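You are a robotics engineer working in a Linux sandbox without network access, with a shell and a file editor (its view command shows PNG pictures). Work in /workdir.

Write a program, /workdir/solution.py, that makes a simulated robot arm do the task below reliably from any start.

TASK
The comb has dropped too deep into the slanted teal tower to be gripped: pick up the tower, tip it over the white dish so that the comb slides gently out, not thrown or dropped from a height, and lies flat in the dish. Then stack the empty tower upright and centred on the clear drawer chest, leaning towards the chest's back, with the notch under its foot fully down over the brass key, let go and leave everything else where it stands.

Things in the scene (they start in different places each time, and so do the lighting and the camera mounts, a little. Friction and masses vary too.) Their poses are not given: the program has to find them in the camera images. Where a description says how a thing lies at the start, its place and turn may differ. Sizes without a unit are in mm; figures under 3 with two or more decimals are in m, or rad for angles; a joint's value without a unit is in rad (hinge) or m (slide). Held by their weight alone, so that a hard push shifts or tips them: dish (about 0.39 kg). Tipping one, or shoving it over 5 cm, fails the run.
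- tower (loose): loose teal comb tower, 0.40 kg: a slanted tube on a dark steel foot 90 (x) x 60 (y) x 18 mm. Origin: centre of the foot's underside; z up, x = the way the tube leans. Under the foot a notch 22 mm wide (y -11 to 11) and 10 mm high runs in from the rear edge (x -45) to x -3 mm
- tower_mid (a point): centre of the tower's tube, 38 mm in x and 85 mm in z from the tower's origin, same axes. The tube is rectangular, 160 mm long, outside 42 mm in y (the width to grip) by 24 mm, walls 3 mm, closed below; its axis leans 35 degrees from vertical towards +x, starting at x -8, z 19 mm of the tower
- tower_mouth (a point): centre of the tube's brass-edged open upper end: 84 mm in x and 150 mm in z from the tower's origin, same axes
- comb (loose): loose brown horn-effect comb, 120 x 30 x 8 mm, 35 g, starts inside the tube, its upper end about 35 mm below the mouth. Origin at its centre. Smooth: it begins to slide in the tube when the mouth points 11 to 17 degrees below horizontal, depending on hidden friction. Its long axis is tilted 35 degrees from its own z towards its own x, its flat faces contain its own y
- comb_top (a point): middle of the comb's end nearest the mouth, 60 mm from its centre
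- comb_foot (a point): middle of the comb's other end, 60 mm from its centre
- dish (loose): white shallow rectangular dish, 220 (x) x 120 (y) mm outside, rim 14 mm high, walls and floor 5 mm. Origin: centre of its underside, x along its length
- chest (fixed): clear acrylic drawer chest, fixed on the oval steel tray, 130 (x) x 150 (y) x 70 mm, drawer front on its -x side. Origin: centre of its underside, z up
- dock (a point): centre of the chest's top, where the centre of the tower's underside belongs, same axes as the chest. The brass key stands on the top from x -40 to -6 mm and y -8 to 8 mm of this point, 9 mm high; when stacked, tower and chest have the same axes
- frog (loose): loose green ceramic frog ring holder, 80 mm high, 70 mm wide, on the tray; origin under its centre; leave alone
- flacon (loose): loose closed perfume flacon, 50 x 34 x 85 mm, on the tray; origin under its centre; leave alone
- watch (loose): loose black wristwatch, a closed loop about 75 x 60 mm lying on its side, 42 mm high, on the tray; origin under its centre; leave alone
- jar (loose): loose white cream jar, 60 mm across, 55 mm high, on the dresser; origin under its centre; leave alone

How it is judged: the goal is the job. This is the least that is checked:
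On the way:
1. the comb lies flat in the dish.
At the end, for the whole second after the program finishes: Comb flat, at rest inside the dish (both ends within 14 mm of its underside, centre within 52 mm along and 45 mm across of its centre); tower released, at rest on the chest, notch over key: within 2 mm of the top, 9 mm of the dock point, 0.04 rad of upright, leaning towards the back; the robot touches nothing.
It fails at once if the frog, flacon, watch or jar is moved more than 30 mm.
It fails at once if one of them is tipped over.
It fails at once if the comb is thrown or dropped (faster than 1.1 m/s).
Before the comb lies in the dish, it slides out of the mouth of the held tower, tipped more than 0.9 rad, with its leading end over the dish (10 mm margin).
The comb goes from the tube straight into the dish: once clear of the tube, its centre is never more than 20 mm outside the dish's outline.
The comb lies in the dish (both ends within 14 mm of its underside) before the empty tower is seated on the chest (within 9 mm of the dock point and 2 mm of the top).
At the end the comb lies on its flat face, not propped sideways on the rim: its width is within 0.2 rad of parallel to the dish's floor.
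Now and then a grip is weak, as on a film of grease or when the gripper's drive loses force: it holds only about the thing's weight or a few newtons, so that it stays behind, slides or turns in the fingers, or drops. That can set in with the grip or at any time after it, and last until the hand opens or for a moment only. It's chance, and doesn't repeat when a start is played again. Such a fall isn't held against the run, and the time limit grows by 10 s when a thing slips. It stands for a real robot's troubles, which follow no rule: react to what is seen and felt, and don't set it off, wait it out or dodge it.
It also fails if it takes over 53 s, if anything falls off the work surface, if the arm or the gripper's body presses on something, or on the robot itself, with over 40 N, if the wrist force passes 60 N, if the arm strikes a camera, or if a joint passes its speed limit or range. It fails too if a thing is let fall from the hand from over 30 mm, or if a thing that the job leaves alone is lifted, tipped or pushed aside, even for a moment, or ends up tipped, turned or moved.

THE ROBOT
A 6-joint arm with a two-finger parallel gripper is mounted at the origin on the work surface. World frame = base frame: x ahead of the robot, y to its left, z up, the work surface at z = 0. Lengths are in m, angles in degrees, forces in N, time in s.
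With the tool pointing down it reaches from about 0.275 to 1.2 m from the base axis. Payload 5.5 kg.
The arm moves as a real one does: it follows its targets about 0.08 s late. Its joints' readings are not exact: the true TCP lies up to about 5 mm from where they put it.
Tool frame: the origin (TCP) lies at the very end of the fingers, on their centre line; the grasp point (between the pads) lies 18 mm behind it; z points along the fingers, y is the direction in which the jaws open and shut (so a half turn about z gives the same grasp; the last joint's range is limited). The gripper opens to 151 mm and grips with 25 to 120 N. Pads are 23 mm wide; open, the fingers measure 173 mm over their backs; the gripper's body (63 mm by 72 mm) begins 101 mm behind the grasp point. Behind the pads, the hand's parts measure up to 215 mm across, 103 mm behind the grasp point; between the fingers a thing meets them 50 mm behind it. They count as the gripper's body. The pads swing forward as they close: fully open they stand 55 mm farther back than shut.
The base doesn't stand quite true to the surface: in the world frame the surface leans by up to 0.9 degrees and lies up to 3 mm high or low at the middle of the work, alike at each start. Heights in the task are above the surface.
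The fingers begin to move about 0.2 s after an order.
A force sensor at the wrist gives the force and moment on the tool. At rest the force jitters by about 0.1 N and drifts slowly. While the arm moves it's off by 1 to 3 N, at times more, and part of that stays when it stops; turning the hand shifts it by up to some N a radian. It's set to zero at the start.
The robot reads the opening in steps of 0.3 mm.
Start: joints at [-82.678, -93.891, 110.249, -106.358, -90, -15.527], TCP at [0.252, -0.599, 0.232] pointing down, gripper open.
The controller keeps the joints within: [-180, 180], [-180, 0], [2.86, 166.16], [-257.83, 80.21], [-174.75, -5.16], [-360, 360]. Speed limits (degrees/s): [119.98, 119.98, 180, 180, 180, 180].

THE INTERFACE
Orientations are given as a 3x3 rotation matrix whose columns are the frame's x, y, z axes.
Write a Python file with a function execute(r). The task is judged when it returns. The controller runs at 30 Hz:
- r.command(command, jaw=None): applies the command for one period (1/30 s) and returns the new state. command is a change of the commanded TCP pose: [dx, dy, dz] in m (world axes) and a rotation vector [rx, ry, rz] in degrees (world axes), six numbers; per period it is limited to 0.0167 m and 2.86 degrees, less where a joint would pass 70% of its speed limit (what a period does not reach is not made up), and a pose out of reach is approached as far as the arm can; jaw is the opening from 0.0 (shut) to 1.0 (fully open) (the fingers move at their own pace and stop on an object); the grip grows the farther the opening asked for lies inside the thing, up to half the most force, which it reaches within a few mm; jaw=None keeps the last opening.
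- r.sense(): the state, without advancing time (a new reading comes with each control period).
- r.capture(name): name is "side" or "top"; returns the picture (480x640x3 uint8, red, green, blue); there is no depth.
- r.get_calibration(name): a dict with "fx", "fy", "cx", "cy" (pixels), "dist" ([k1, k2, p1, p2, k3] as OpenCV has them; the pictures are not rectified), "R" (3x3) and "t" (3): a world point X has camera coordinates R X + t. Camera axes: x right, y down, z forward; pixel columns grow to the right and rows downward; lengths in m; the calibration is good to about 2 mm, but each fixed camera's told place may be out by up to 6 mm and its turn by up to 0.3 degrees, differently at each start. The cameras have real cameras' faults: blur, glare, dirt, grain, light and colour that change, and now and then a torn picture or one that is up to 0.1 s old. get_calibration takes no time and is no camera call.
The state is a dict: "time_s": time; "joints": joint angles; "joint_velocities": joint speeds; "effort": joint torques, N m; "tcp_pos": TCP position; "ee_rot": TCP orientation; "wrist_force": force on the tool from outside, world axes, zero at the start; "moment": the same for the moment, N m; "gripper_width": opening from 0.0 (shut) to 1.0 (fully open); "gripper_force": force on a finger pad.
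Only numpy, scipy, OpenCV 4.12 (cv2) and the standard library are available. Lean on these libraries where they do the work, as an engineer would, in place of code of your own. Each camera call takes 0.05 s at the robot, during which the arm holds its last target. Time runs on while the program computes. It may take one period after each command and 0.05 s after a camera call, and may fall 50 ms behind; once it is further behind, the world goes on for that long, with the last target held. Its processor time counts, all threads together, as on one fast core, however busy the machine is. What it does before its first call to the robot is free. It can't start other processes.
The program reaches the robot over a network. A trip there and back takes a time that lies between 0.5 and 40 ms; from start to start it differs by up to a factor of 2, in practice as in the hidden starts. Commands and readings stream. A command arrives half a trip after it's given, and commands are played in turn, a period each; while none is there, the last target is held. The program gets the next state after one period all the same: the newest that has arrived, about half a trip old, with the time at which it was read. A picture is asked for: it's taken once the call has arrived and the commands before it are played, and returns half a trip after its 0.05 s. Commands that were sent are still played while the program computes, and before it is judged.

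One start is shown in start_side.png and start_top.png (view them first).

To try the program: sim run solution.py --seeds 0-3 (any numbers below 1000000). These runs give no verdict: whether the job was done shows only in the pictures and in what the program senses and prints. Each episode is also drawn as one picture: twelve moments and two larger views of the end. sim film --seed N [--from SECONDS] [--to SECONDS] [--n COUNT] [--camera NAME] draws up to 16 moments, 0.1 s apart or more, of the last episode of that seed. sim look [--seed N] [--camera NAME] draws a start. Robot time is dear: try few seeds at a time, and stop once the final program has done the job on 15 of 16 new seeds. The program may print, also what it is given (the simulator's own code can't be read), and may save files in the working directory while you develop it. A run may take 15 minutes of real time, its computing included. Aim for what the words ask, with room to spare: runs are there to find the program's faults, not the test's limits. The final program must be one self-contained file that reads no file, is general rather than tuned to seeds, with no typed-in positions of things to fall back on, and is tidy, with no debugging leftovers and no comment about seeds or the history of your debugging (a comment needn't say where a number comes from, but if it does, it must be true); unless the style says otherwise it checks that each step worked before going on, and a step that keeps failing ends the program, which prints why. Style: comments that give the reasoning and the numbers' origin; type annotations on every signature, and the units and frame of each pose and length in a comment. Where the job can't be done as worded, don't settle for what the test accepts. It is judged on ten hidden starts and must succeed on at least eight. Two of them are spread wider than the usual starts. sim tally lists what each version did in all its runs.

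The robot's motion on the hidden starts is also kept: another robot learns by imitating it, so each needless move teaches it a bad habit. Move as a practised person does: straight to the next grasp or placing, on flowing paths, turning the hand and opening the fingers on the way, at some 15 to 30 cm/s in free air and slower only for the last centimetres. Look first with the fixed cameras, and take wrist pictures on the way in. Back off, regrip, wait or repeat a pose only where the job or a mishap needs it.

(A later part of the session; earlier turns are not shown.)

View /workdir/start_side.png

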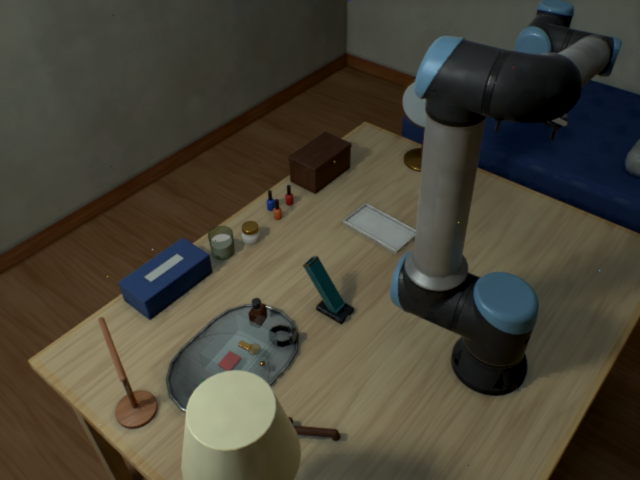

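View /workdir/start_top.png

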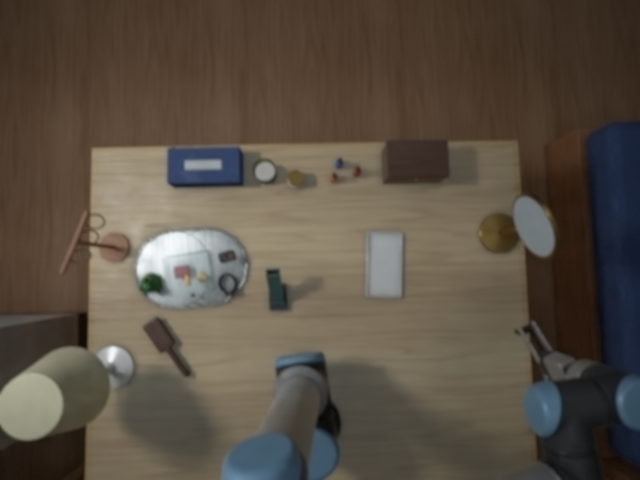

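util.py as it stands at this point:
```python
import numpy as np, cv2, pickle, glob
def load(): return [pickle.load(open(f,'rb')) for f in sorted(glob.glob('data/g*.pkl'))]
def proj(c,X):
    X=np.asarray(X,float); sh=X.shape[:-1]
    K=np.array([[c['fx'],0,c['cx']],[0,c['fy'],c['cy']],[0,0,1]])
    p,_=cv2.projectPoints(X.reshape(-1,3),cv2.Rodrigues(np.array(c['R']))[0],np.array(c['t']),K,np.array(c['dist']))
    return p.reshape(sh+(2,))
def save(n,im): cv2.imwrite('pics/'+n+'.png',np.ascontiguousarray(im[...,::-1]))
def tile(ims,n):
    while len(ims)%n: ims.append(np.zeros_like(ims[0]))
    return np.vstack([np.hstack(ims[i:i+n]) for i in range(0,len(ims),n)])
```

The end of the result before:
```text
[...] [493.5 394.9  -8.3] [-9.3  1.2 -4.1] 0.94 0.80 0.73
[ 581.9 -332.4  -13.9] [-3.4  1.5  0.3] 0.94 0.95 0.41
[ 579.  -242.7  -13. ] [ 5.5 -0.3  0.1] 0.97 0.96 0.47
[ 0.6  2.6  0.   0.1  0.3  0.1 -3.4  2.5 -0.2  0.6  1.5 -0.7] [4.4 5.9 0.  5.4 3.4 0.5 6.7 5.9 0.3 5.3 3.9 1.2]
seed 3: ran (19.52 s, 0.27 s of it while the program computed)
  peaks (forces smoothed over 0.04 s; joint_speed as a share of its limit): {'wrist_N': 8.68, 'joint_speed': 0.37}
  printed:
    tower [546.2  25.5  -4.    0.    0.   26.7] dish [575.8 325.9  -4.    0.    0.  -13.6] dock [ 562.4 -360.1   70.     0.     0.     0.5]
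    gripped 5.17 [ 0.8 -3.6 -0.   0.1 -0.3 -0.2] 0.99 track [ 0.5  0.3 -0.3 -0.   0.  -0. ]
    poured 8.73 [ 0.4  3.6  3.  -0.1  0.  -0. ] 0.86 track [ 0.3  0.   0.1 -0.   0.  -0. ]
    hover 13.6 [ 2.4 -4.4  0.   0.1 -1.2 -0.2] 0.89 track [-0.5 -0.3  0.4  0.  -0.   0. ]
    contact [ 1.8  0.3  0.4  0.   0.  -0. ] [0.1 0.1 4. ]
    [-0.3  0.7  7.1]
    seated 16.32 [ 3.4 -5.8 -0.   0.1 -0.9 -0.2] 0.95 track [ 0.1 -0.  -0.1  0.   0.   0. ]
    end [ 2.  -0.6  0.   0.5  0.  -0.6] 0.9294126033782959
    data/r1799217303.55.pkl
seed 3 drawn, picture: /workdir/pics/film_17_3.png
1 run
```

```bash
cd /workdir; cat > show.py <<'E'
import sys
from util import *
np.set_printoptions(precision=2,suppress=True,linewidth=220)
def run(f): return pickle.load(open(f,'rb'))
def crops(L,first=6,h=70,z=3):
    ims=[]
    for n,s,im in L['pics'][first:]:
        u,v=proj(L['cal'][n],s['tcp_pos']+[.03,0,0]).astype(int);im=cv2.copyMakeBorder(im,100,100,100,100,0)
        k=cv2.resize(im[v+100-h:v+100+h,u+100-h:u+100+h],None,fx=z,fy=z,interpolation=cv2.INTER_CUBIC)
        k=(k*(230/np.percentile(k,99))).clip(0,255).astype(np.uint8)
        cv2.putText(k,f"{s['time_s']:.1f}",(5,15),0,.6,(255,255,0),2);ims.append(k)
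    return ims
def trace(L,a=0,b=99,n=3):
    for c,j,s in L['states'][::n]:
        if a<=s['time_s']<=b: print('%.2f'%s['time_s'],(s['tcp_pos']*1000).round(1),'p%4.0f'%np.degrees(np.arccos(min(1,-s['ee_rot'][2,2]))),s['wrist_force'].round(1),s['moment'],'w%.1f g%.1f'%(s['gripper_width']*151,s['gripper_force']))
E
python3 -c "
from show import *
L=run(sorted(glob.glob('data/r*'))[-1]);trace(L,4,19,4);save('t',tile(crops(L),4))"
```

View /workdir/pics/t.png

View /workdir/pics/film_17_3.png

```text
4.10 [555.4  30.2  64.5] p  20 [-0.3 -0.1 -0.7] [-0.51  0.99  0.01] w72.1 g0.0
4.23 [559.9  32.4  51.3] p  20 [ 0.   0.  -0.4] [-0.51  0.99  0.01] w72.1 g0.0
4.37 [563.4  34.2  40.1] p  20 [-0.3 -0.4 -0.9] [-0.52  0.99  0.01] w72.1 g0.0
4.50 [564.8  35.   35.6] p  20 [-0.5 -0.  -0.5] [-0.51  0.98  0.  ] w72.1 g0.0
4.63 [565.1  35.   35.3] p  20 [-0.7 -0.2 -0.2] [-0.52  0.98  0.  ] w72.1 g0.0
4.77 [565.1  35.   35.4] p  20 [-0.5 -0.1 -0.2] [-0.52  0.99  0.01] w61.7 g0.0
4.90 [565.2  35.   35.5] p  20 [-7.7  1.  22.5] [1.74 0.83 0.55] w41.0 g43.2
5.03 [565.6  34.8  35.9] p  20 [ 0.7 -0.1  3.4] [-0.11  0.22 -0.07] w40.5 g61.3
5.17 [565.6  34.8  35.9] p  20 [ 0.6 -0.1  3.3] [-0.11  0.23 -0.07] w40.5 g61.3
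5.47 [565.4  34.9  36. ] p  20 [ 0.2 -0.3 -2.9] [-0.68  1.06 -0.07] w40.5 g61.0
5.60 [564.3  35.2  40.6] p  20 [-0.5 -0.1 -6.9] [-0.82  1.65  0.02] w40.5 g61.4
5.73 [564.2  35.5  56.8] p  20 [-0.6 -1.  -5.3] [-0.98  1.5  -0.06] w40.5 g61.4
5.87 [559.6  43.9  75.6] p  18 [-0.1 -2.5 -3.1] [-1.29  1.09 -0.19] w40.5 g61.4
6.00 [546.2  68.9  79.9] p  14 [-1.5 -0.5 -4.6] [-0.68  0.99 -0.01] w40.5 g61.4
6.13 [530.9  98.7  76.8] p   9 [-0.3 -0.9 -5. ] [-0.51  0.64  0.  ] w40.5 g61.4
6.27 [517.  129.1  74.4] p   6 [-1.   0.9 -5.1] [-0.43  0.2   0.01] w40.5 g61.4
6.40 [504.3 160.1  72.8] p   5 [ 0.1  0.8 -5.9] [-0.4  -0.25 -0.  ] w40.5 g61.4
6.53 [492.8 191.6  71.8] p   9 [-1.3  0.  -4.9] [-0.37 -0.72  0.  ] w40.5 g61.4
6.67 [482.8 223.6  71.3] p  13 [-0.1  0.8 -5. ] [-0.37 -1.14 -0.  ] w40.5 g61.4
6.80 [474.2 256.   71.1] p  18 [-0.1 -0.1 -5.4] [-0.41 -1.58 -0.  ] w40.5 g61.4
6.93 [467.  288.8  71. ] p  23 [ 0.  -0.1 -5.1] [-0.48 -1.98 -0.01] w40.5 g61.5
7.07 [461.5 320.7  70.9] p  28 [-0.2  0.8 -4.1] [-0.34 -2.33 -0.13] w40.5 g61.4
7.20 [458.3 343.3  69.1] p  33 [-0.3  1.6 -4.9] [-0.34 -2.74 -0.24] w40.5 g61.5
7.33 [457.4 352.4  65.5] p  38 [-0.7  0.4 -4.8] [-0.63 -3.14 -0.13] w40.5 g61.5
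7.47 [457.8 354.2  61.8] p  41 [-0.1  0.3 -4.9] [-0.81 -3.35 -0.03] w40.5 g61.6
7.60 [458.8 354.1  58.2] p  44 [-0.4 -0.2 -4.8] [-0.89 -3.57 -0.  ] w40.5 g61.6
7.73 [460.1 353.8  55.3] p  48 [-0.1 -0.4 -5. ] [-0.96 -3.79 -0.  ] w40.5 g61.6
7.87 [461.7 353.4  54.2] p  51 [-0.4 -0.5 -4.9] [-0.99 -3.94 -0.01] w40.5 g61.6
8.00 [463.5 353.   54.6] p  54 [-0.8  0.  -5.2] [-1.03 -4.1  -0.01] w40.5 g61.6
8.13 [465.8 352.4  58.2] p  57 [-0.8 -0.6 -5.3] [-1.06 -4.23 -0.  ] w40.5 g61.7
8.27 [468.8 351.7  64.4] p  60 [-0.4  0.4 -6.2] [-1.16 -4.92 -0.09] w40.5 g61.4
8.40 [471.1 351.2  68.8] p  62 [ 0.3 -0.8 -4.9] [-1.11 -4.42  0.01] w40.5 g61.3
8.53 [471.6 351.1  69.8] p  63 [-0.3 -0.1 -5. ] [-1.1  -4.41 -0.02] w40.5 g61.4
8.67 [471.6 351.1  70. ] p  63 [-0.4 -0.1 -4.9] [-1.1  -4.4  -0.01] w40.5 g61.4
8.97 [471.5 351.1  70.1] p  63 [-0.2 -0.1 -5.1] [-1.1  -4.42 -0.01] w40.5 g61.4
9.10 [469.7 351.6  70.1] p  63 [ 1.2 -0.2 -5. ] [-1.13 -4.52 -0.  ] w40.5 g61.4
9.23 [460.8 353.7  70.4] p  63 [ 0.3 -0.  -5. ] [-1.11 -4.45 -0.01] w40.5 g61.4
9.37 [448.  356.8  70.9] p  63 [-0.6  0.  -4.8] [-1.09 -4.4  -0.01] w40.5 g61.4
9.50 [435.  360.   71.4] p  63 [ 0.5 -0.8 -5.7] [-1.24 -5.02 -0.02] w40.5 g61.2
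9.63 [422.  363.1  71.8] p  63 [-0.5  0.1 -4.3] [-1.08 -4.35  0.  ] w40.5 g61.2
9.77 [409.1 366.3  72.3] p  63 [ 0.   0.1 -4.1] [-1.08 -4.36 -0.  ] w40.5 g61.2
9.90 [395.9 369.4  73. ] p  63 [ 0.2 -0.5 -5.4] [-1.15 -4.6  -0.  ] w40.5 g61.2
10.03 [383.9 372.1  79.7] p  61 [-1.1  0.5 -7.8] [-1.18 -4.67  0.03] w40.5 g61.2
10.17 [378.9 373.5  96.7] p  57 [-0.2  0.3 -5.1] [-1.04 -4.18 -0.02] w40.5 g61.2
10.30 [375.8 373.4 116.1] p  53 [-0.7  0.2 -3.9] [-0.84 -3.85 -0.16] w40.5 g61.2
10.43 [374.9 365.3 133.5] p  48 [-1.9  1.8 -4.1] [-0.56 -3.39 -0.32] w40.5 g61.2
10.57 [378.2 342.2 144.9] p  43 [-1.1  2.1 -3. ] [-0.52 -3.03 -0.23] w40.5 g61.2
10.70 [384.8 307.6 148.1] p  39 [-0.2  0.3 -4.3] [-0.7  -3.02 -0.04] w40.5 g61.2
10.83 [392.7 269.8 148.3] p  36 [-1.1  0.8 -4.6] [-0.7  -2.88 -0.01] w40.5 g61.3
10.97 [401.  232.  148.5] p  32 [-0.3  0.  -4.5] [-0.64 -2.66 -0.01] w40.5 g61.3
11.10 [409.9 194.1 148.7] p  29 [-0.2  0.2 -4.7] [-0.58 -2.41  0.  ] w40.5 g61.3
11.23 [419.1 156.1 148.9] p  26 [-0.8  0.3 -3.7] [-0.53 -2.16 -0.  ] w40.5 g61.3
11.37 [428.8 118.2 149.2] p  22 [ 0.1  0.5 -4.1] [-0.47 -1.91 -0.01] w40.5 g61.4
11.50 [439.   80.2 149.6] p  19 [-0.5  0.2 -4.6] [-0.41 -1.64 -0.01] w40.5 g61.4
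11.63 [449.6  42.2 150.2] p  16 [-0.3 -0.6 -4.3] [-0.37 -1.35 -0.  ] w40.5 g61.4
11.77 [460.6   4.2 150.8] p  12 [-0.7 -0.3 -4.8] [-0.32 -1.09 -0.01] w40.5 g61.4
11.90 [472.  -33.8 151.6] p   9 [ 0.3  0.2 -4. ] [-0.27 -0.8   0.01] w40.5 g61.4
12.03 [483.9 -71.8 152.6] p   6 [-0.  -0.1 -5.1] [-0.23 -0.52  0.01] w40.5 g61.4
12.17 [ 496.1 -109.9  153.9] p   3 [-0.4 -0.  -4.2] [-0.2  -0.22  0.01] w40.5 g61.4
12.30 [ 508.7 -147.9  155.3] p   2 [-1.2  0.2 -3.8] [-0.15  0.06 -0.  ] w40.5 g61.4
12.43 [ 521.7 -185.9  157. ] p   5 [-0.6  0.3 -5.1] [-0.12  0.34 -0.  ] w40.5 g61.4
12.57 [ 535.1 -223.9  159.1] p   8 [ 0.  -0.3 -4.4] [-0.09  0.63  0.01] w40.5 g61.4
12.70 [ 548.8 -261.9  161.4] p  11 [-0.2  1.  -5. ] [-0.07  0.92  0.  ] w40.5 g61.4
12.83 [ 562.8 -299.8  164. ] p  15 [-0.7 -0.7 -4.9] [-0.09  1.19 -0.  ] w40.5 g61.4
12.97 [ 576.1 -335.4  165.9] p  18 [ 0.9 -1.7 -3. ] [-0.42  1.28 -0.11] w40.5 g61.4
13.10 [ 584.  -356.6  156.7] p  20 [-0.1 -3.  -3.9] [-0.61  1.42 -0.2 ] w40.5 g61.5
13.23 [ 585.  -359.6  140.2] p  20 [-0.8 -0.7 -5.6] [-0.06  1.68 -0.01] w40.5 g61.5
13.37 [ 585.  -359.3  130.2] p  20 [-0.2 -0.1 -5.7] [-0.01  1.73  0.  ] w40.5 g61.5
13.50 [ 585.1 -359.4  128.7] p  20 [-0.2  0.  -4.8] [-0.03  1.62 -0.  ] w40.5 g61.5
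13.79 [ 585.2 -359.5  128.9] p  20 [-0.2  0.1 -4.7] [-0.03  1.62  0.  ] w40.5 g61.5
13.93 [ 585.1 -359.2  128.3] p  20 [ 0.  -0.2 -4.3] [-0.09  1.54 -0.03] w40.5 g61.5
14.06 [ 583.8 -357.   124.7] p  20 [-1.3  0.2 -4.5] [0.   1.66 0.01] w40.5 g61.5
14.19 [ 582.8 -355.2  122. ] p  20 [-0.5  0.3 -5.1] [0.03 1.68 0.02] w40.5 g61.5
14.32 [ 582.8 -355.2  121.9] p  20 [-0.4  0.1 -4.7] [-0.02  1.63  0.  ] w40.5 g61.5
14.46 [ 582.8 -355.2  121.4] p  20 [-0.3  0.1 -4.6] [-0.02  1.63  0.  ] w40.5 g61.5
14.59 [ 582.8 -355.2  120.3] p  20 [-0.5  0.1 -4.6] [-0.02  1.63  0.  ] w40.5 g61.5
14.72 [ 582.8 -355.2  119.3] p  20 [-0.7  0.1 -4.6] [-0.02  1.63  0.  ] w40.5 g61.5
14.86 [ 582.8 -355.2  118.3] p  20 [-0.4 -0.3 -4.6] [-0.02  1.63 -0.01] w40.5 g61.5
14.99 [ 582.8 -355.2  117.3] p  20 [-0.5 -0.  -4.8] [-0.03  1.62 -0.  ] w40.5 g61.5
15.12 [ 582.8 -355.2  116.3] p  20 [-0.4 -0.3 -4.7] [-0.02  1.62  0.01] w40.5 g61.5
15.26 [ 582.8 -355.2  115.3] p  20 [-0.5 -0.1 -4.6] [-0.02  1.62  0.01] w40.5 g61.5
15.39 [ 582.8 -355.2  114.3] p  20 [-0.2  0.1 -4.5] [-0.02  1.63  0.  ] w40.5 g61.5
15.53 [ 582.8 -355.2  113.3] p  20 [-0.2 -0.1 -4.7] [-0.03  1.63  0.01] w40.5 g61.5
15.66 [ 582.8 -355.2  112.4] p  20 [-0.  -0.2 -4.4] [-0.02  1.62  0.01] w40.5 g61.5
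15.79 [ 582.8 -355.2  111.4] p  20 [ 0.1  0.  -4.6] [-0.03  1.62  0.  ] w40.5 g61.5
15.93 [ 582.8 -355.2  110.4] p  20 [-0.1 -0.2 -4.5] [-0.02  1.63  0.  ] w40.5 g61.5
16.06 [ 583.  -355.3  109.6] p  20 [-0.2  0.6  0.7] [0.45 1.2  0.06] w40.5 g61.9
16.19 [ 583.1 -355.5  109.5] p  20 [-0.6  0.9  2.4] [0.59 1.29 0.09] w40.5 g62.1
16.32 [ 583.1 -355.5  109.5] p  20 [-0.8  1.   2.3] [0.58 1.32 0.08] w40.5 g62.1
16.62 [ 583.1 -355.5  109.5] p  20 [-0.6  0.8  2.2] [0.58 1.32 0.09] w40.5 g62.1
16.75 [ 583.1 -355.5  109.4] p  20 [-0.3 -0.2 -0.2] [-0.01  1.11 -0.  ] w45.6 g0.0
16.88 [ 583.1 -355.5  109.4] p  20 [-0.4 -0.2 -0.2] [-0.02  1.1   0.  ] w66.9 g0.0
17.02 [ 583.1 -355.5  109.4] p  20 [-0.2 -0.2 -0.2] [-0.02  1.1   0.  ] w75.0 g0.0
17.15 [ 582.2 -355.4  111.2] p  20 [ 0.3  0.1 -1.4] [-0.02  1.11  0.  ] w75.0 g0.0
17.28 [ 578.2 -355.3  121.7] p  20 [ 0.5 -0.4 -2.7] [-0.01  1.11 -0.  ] w75.0 g0.0
17.42 [ 570.6 -355.5  143.2] p  20 [-0.1 -0.7 -1. ] [-0.03  1.09 -0.  ] w75.0 g0.0
17.55 [ 561.7 -355.8  168.3] p  20 [-0.8 -0.2 -0.1] [-0.02  1.09  0.  ] w75.0 g0.0
17.68 [ 553.9 -356.   190.4] p  20 [-0.  -0.1  1.5] [-0.02  1.08  0.01] w75.0 g0.0
17.82 [ 549.9 -356.2  201.6] p  20 [-0.6  0.2  0.8] [-0.02  1.08  0.01] w75.0 g0.0
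17.95 [ 549.  -356.   203.5] p  20 [-0.3  0.1 -0.2] [-0.02  1.1  -0.  ] w75.0 g0.0
```

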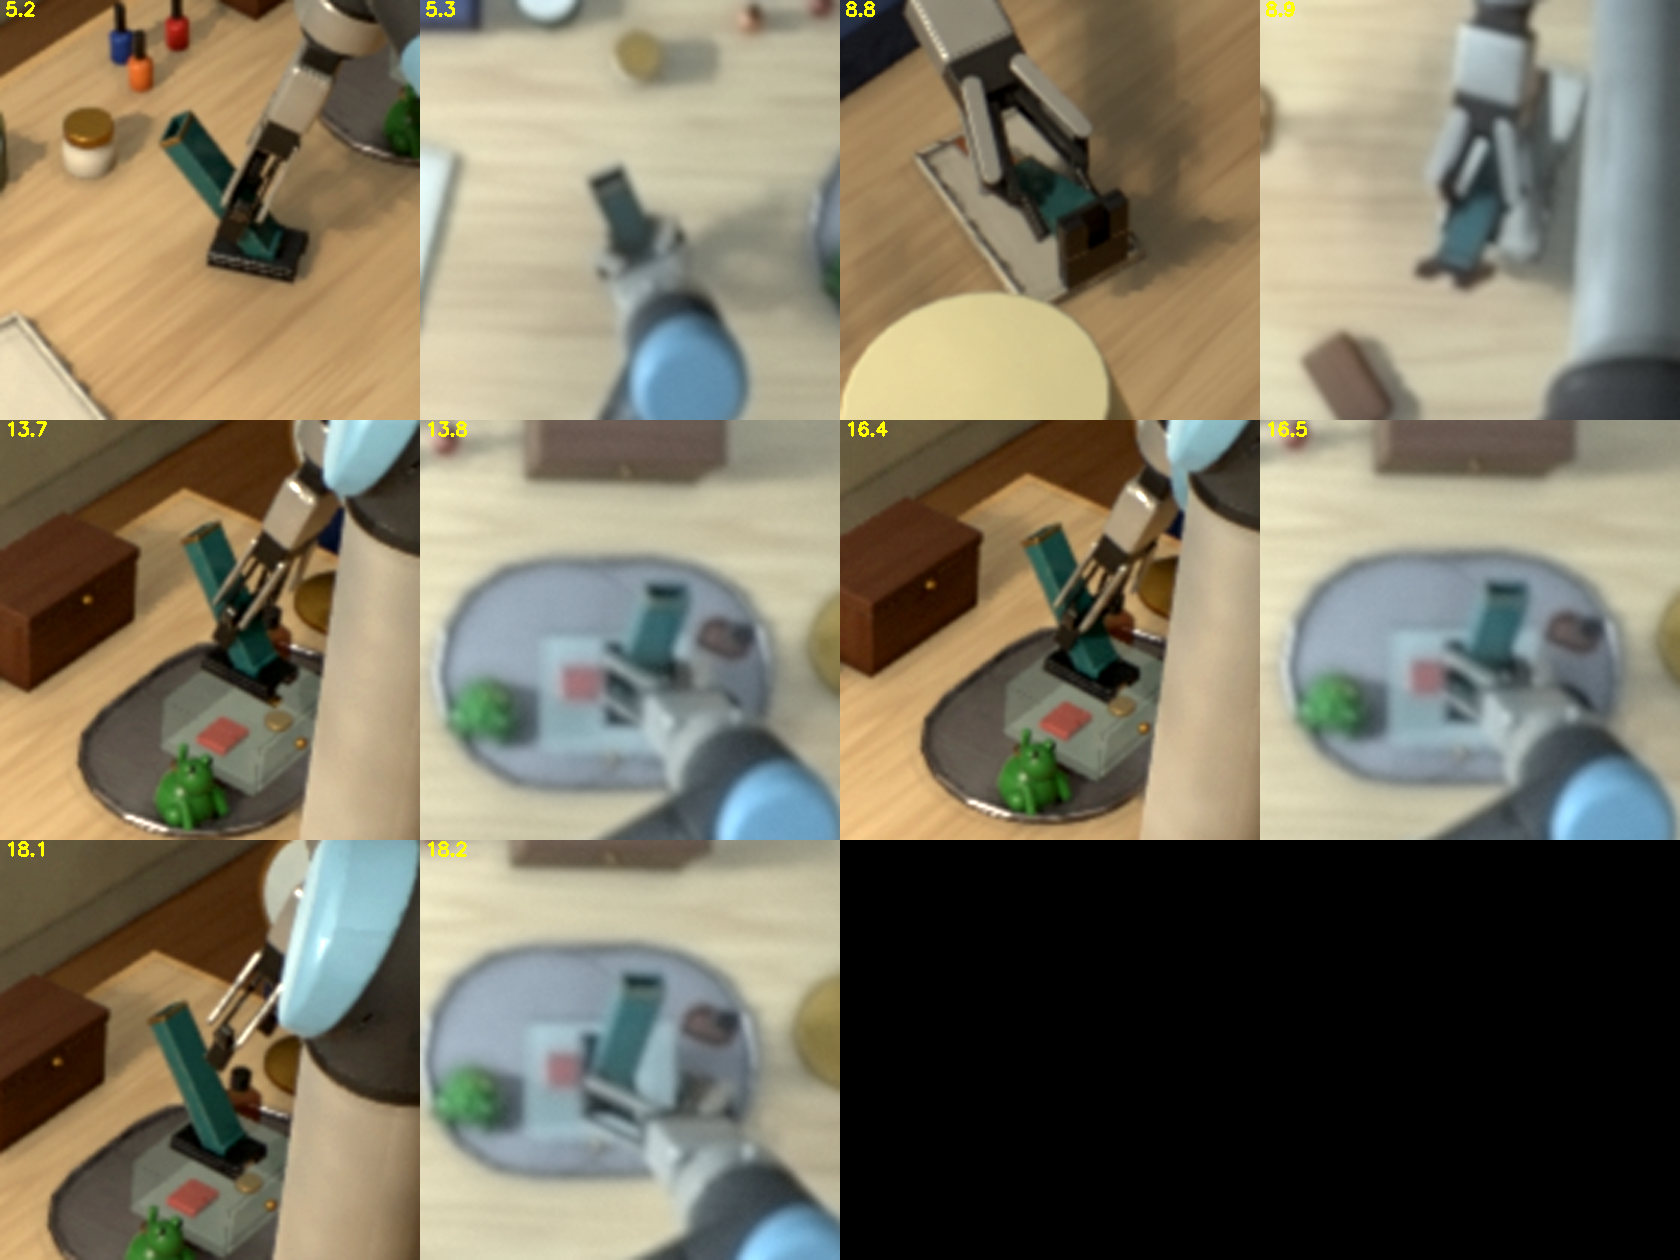

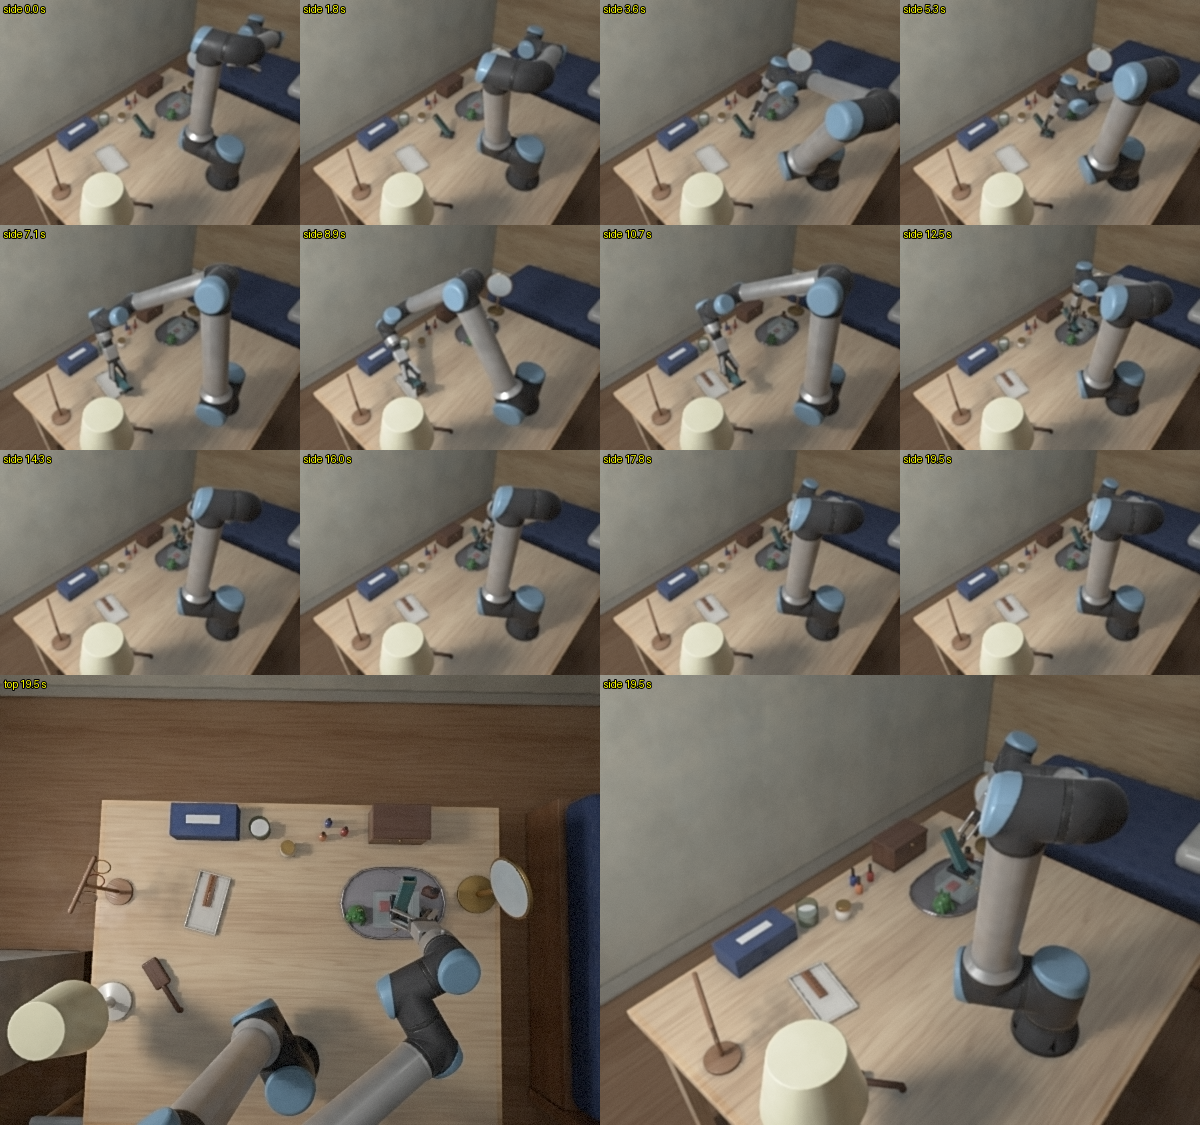

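```bash
cd /workdir; sim run dev.py --seeds 4-11 | grep -v drawn; cat > sum.py <<'E'
from show import *
def summary(fs):
  ims=[]
  for f in fs:
    L=run(f);S=[s for c,j,s in L['states'] if j==0];t=np.array([s['time_s'] for s in S]);g=np.array([s['gripper_force'] for s in S]);w=np.array([s['gripper_width'] for s in S])*151
    k=t>t[0]+.7;bad=k&((g<55)|(w<40)|(w>41.5))
    print(f,'min g %.1f w %.1f-%.1f'%(g[k].min(),w[k].min(),w[k].max()),t[bad][[0,-1]] if bad.any() else '')
    im=[p[2] for p in L['pics'] if p[0]=='side'][-1][130:400,130:460]
    im=cv2.resize(im,None,fx=1.5,fy=1.5,interpolation=cv2.INTER_CUBIC);im=(im*(240/np.percentile(im,99))).clip(0,255).astype(np.uint8);cv2.putText(im,f[-10:-4],(5,15),0,.6,(255,255,0),2);ims.append(im)
  save('t',tile(ims,4))
summary(sorted(glob.glob('data/r*'))[-int(sys.argv[1]):])
E
python3 sum.py 8
```

View /workdir/pics/t.png

```text
seed 4: ran (19.24 s, 0.51 s of it while the program computed)
  peaks (forces smoothed over 0.04 s; joint_speed as a share of its limit): {'wrist_N': 9.66, 'joint_speed': 0.3}
  printed:
    tower [538.8 -66.3  -4.    0.    0.   10.6] dish [ 587.3 -346.5   -4.     0.     0.   -12.6] dock [611.3 360.4  70.    0.    0.  -11.1]
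    gripped 4.97 [ 0.7  2.8  0.  -0.   0.1  0.1] 0.96 track [ 0.7  0.4 -0.4 -0.   0.1 -0. ]
    poured 8.58 [-0.3  2.  -2.2 -0.1  0.6  0. ] 0.21 track [ 0.3 -0.   0.1  0.   0.   0. ]
    hover 13.42 [-5.2  4.   0.  -0.  -0.2 -0. ] 0.86 track [-0.6  0.2  0.5 -0.  -0.1 -0. ]
    contact [ 1.6 -0.2  2.6 -0.   0.   0. ] [-0.3 -0.4  2.5]
    [-1.2 -0.6  6.2]
    seated 15.88 [-3.1  3.8  0.   0.  -0.2 -0. ] 0.78 track [ 0.  0. -0. -0.  0. -0.]
    end [ 4.4 -1.   0.   0.4  0.3  0.2] 0.7207096219062805
    data/r1799217376.02.pkl
seed 5: ran (18.76 s, 0.33 s of it while the program computed)
  peaks (forces smoothed over 0.04 s; joint_speed as a share of its limit): {'wrist_N': 9.66, 'joint_speed': 0.34}
  printed:
    tower [538.9 -42.6  -4.    0.    0.  -15.6] dish [558.3 163.4  -4.    0.    0.  -18.2] dock [ 593.1 -328.7   70.     0.     0.    -6.1]
    gripped 4.92 [1.1 1.9 0.  0.  0.  0. ] 0.94 track [ 0.8  0.1 -0.3 -0.   0.1 -0. ]
    poured 8.3 [ 0.1  0.9  1.2  0.  -0.4  0. ] 1.0 track [ 0.2  0.   0.  -0.   0.  -0. ]
    hover 12.72 [-0.7  2.8  0.   0.  -0.6 -0.1] 0.88 track [-0.5 -0.2  0.4  0.  -0.   0. ]
    contact [ 1.8  0.2  0.   0.   0.  -0. ] [-0.3  0.7  3.6]
    [-0.8  1.5  7.3]
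    seated 15.51 [ 0.5  1.6 -0.   0.  -0.4 -0. ] 0.9 track [ 0.2 -0.  -0.1 -0.   0.  -0. ]
    end [ 2.7 -0.7  0.   0.3 -0.1  0.1] 0.905626654624939
    data/r1799217376.72.pkl
seed 6: ran (18.95 s, 0.52 s of it while the program computed)
  peaks (forces smoothed over 0.04 s; joint_speed as a share of its limit): {'wrist_N': 9.02, 'joint_speed': 0.33}
  printed:
    tower [579.   90.   -4.    0.    0.   24.7] dish [598.2 275.6  -4.    0.    0.  -10.6] dock [ 523.  -195.3   70.     0.     0.    10.9]
    gripped 5.59 [ 1.1 -4.1  0.   0.1 -0.8 -0.3] 0.95 track [ 0.6  0.3 -0.3 -0.   0.1 -0. ]
    poured 8.95 [ 0.6  0.9  4.7  0.  -0.2 -0. ] 1.0 track [ 0.3  0.   0.1 -0.   0.  -0. ]
    hover 13.08 [-0.5 -3.3  0.   0.1 -1.5 -0.2] 0.86 track [-0.4 -0.4  0.4  0.  -0.   0. ]
    contact [ 1.8  0.3  0.9  0.   0.  -0. ] [0.4 0.7 3.3]
    [-0.3  1.1  6.9]
    seated 15.72 [ 0.2 -5.   0.   0.1 -1.1 -0.2] 0.95 track [ 0. -0. -0.  0.  0.  0.]
    end [ 2.1 -1.1  0.   0.4  0.  -1. ] 0.9282945394515991
    data/r1799217377.21.pkl
seed 7: ran (19.14 s, 0.36 s of it while the program computed)
  peaks (forces smoothed over 0.04 s; joint_speed as a share of its limit): {'wrist_N': 8.25, 'joint_speed': 0.31}
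  printed:
    tower [585.4  -2.5  -4.    0.    0.   -6.1] dish [630.8 312.9  -4.    0.    0.   13.2] dock [ 557.5 -288.    70.     0.     0.   -10.7]
    gripped 5.12 [ 1.1  3.  -0.  -0.   0.3  0.1] 0.95 track [ 0.7  0.1 -0.3 -0.   0.1 -0. ]
    poured 8.78 [ 0.   3.   0.4 -0.1 -0.2  0. ] 1.0 track [ 0.3 -0.   0.1  0.   0.   0. ]
    hover 13.28 [ 0.5  3.2  0.   0.  -0.5 -0.1] 0.88 track [-0.6 -0.3  0.5  0.  -0.1  0. ]
    contact [ 1.7  0.2  0.6  0.   0.  -0. ] [0.2 0.3 3.9]
    [-0.4  1.   7.2]
    seated 15.94 [ 1.4  2.1 -0.   0.  -0.1 -0. ] 0.88 track [ 0.1 -0.  -0.1  0.   0.  -0. ]
    end [ 2.4 -0.7  0.   0.1  0.4  0.1] 0.8846760988235474
    data/r1799217376.85.pkl
seed 8: ran (19.59 s, 0.39 s of it while the program computed)
  peaks (forces smoothed over 0.04 s; joint_speed as a share of its limit): {'wrist_N': 8.26, 'joint_speed': 0.41}
  printed:
    tower [544.9 126.2  -4.    0.    0.  -22.4] dish [ 604.6 -271.1   -4.     0.     0.    -4.9] dock [564.9 377.6  70.    0.    0.    1. ]
    gripped 5.45 [ 1.1  3.5  0.  -0.1  0.4  0.2] 0.91 track [ 0.7 -0.2 -0.3  0.   0.1  0. ]
    poured 9.22 [ 0.1 -2.3  0.8  0.1 -0.2 -0. ] 0.21 track [ 0.3 -0.   0.1  0.   0.   0. ]
    hover 13.86 [-1.   4.5  0.   0.1 -0.4 -0.1] 0.63 track [-0.7  0.2  0.5 -0.  -0.1 -0. ]
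    contact [ 1.6 -0.1  1.8 -0.   0.   0. ] [-0.4 -0.4  3.9]
    [-1.1 -0.5  6.9]
    seated 16.37 [-0.2  4.4  0.   0.  -0.2 -0. ] 0.67 track [ 0.  0. -0. -0.  0. -0.]
    end [ 2.9 -0.5  0.   0.   0.3  0.5] 0.762019157409668
    data/r1799217412.64.pkl
seed 9: ran (19.44 s, 0.45 s of it while the program computed)
  peaks (forces smoothed over 0.04 s; joint_speed as a share of its limit): {'wrist_N': 8.11, 'joint_speed': 0.43}
  printed:
    tower [495.8  65.8  -4.    0.    0.  -12.9] dish [537.6 332.9  -4.    0.    0.   17.1] dock [ 529.1 -216.9   70.     0.     0.    -2. ]
    gripped 5.34 [ 1.   3.5  0.  -0.   0.2  0.1] 0.94 track [ 0.7 -0.  -0.3  0.   0.1 -0. ]
    poured 8.96 [-0.6  5.4 -4.5  0.1 -0.1 -0. ] 0.86 track [0.3 0.  0.1 0.  0.  0. ]
    hover 13.31 [ 0.2  7.1 -0.   0.  -0.3  0. ] 0.82 track [-0.5 -0.3  0.4  0.  -0.   0. ]
    contact [ 1.8  0.2 -0.5  0.   0.  -0. ] [0.1 1.  4.2]
    [-0.9  1.4  9.7]
    seated 16.19 [ 1.9  5.5  0.   0.  -0.1  0. ] 0.88 track [ 0.4  0.2 -0.3 -0.   0.  -0. ]
    end [ 2.1 -0.2  0.   0.2 -0.   0.2] 0.8858524560928345
    data/r1799217412.76.pkl
seed 10: ran (18.73 s, 0.33 s of it while the program computed)
  peaks (forces smoothed over 0.04 s; joint_speed as a share of its limit): {'wrist_N': 8.86, 'joint_speed': 0.31}
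  printed:
    tower [567.  -53.6  -4.    0.    0.   -2.7] dish [ 599.8 -293.9   -4.     0.     0.    13.5] dock [583.2 303.5  70.    0.    0.   -7. ]
    gripped 4.99 [ 0.9  2.3  0.  -0.   0.2  0. ] 0.96 track [ 0.7  0.2 -0.3 -0.   0.1 -0. ]
    poured 8.41 [-0.6 -0.  -4.8 -0.   0.4  0. ] 0.28 track [ 0.2 -0.1  0.1  0.   0.  -0. ]
    hover 12.99 [-2.1  3.7 -0.   0.1 -0.4 -0.2] 0.8 track [-0.6  0.2  0.4 -0.  -0.1 -0. ]
    contact [ 1.7 -0.1  2.2 -0.   0.   0. ] [-0.3 -0.1  3.5]
    [-1.3 -0.4  7.4]
    seated 15.48 [-0.2  3.5  0.   0.1 -0.3 -0.2] 0.78 track [ 0.2  0.  -0.1 -0.   0.  -0. ]
    end [ 4.2 -0.8  0.   0.4  0.4 -0.2] 0.7691214084625244
    data/r1799217413.79.pkl
seed 11: ran (18.62 s, 0.46 s of it while the program computed)
  peaks (forces smoothed over 0.04 s; joint_speed as a share of its limit): {'wrist_N': 8.46, 'joint_speed': 0.36}
  printed:
    tower [436.4 -15.7  -4.    0.    0.   -1.7] dish [ 640.3 -280.7   -4.     0.     0.   -14.7] dock [493.5 394.9  70.    0.    0.   -8.3]
    gripped 5.08 [ 1.   1.2  0.   0.  -0.1 -0.1] 0.95 track [ 0.6  0.2 -0.3 -0.   0.1 -0. ]
    poured 8.63 [ 0.1  1.7  0.6 -0.  -0.  -0. ] 0.46 track [ 0.3 -0.   0.1  0.   0.   0. ]
    hover 13.25 [-5.2  7.   0.   0.1 -0.8 -0.3] 0.98 track [-0.7  0.3  0.5 -0.  -0.1 -0. ]
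    contact [ 1.6 -0.2  5.4 -0.   0.   0. ] [-0.4 -0.5  3.8]
    [-0.9 -0.6  7.1]
    seated 15.38 [-4.2  7.1  0.   0.1 -0.7 -0.3] 0.95 track [ 0.  0. -0. -0.  0. -0.]
    end [ 5.4 -1.6  0.   0.2  0.5 -0.5] 0.8717948794364929
    data/r1799217418.28.pkl
8 run
data/r1799217376.02.pkl min g 61.7 w 40.2-40.2 
data/r1799217376.72.pkl min g 61.2 w 40.5-40.5 
data/r1799217376.85.pkl min g 61.5 w 40.5-40.5 
data/r1799217377.21.pkl min g 60.8 w 40.5-40.5 
data/r1799217412.64.pkl min g 61.0 w 40.5-40.5 
data/r1799217412.76.pkl min g 61.6 w 39.9-39.9 [ 5.56 16.19]
data/r1799217413.79.pkl min g 61.8 w 40.2-40.2 
data/r1799217418.28.pkl min g 29.8 w 40.2-41.2 [5.3 5.5]
```

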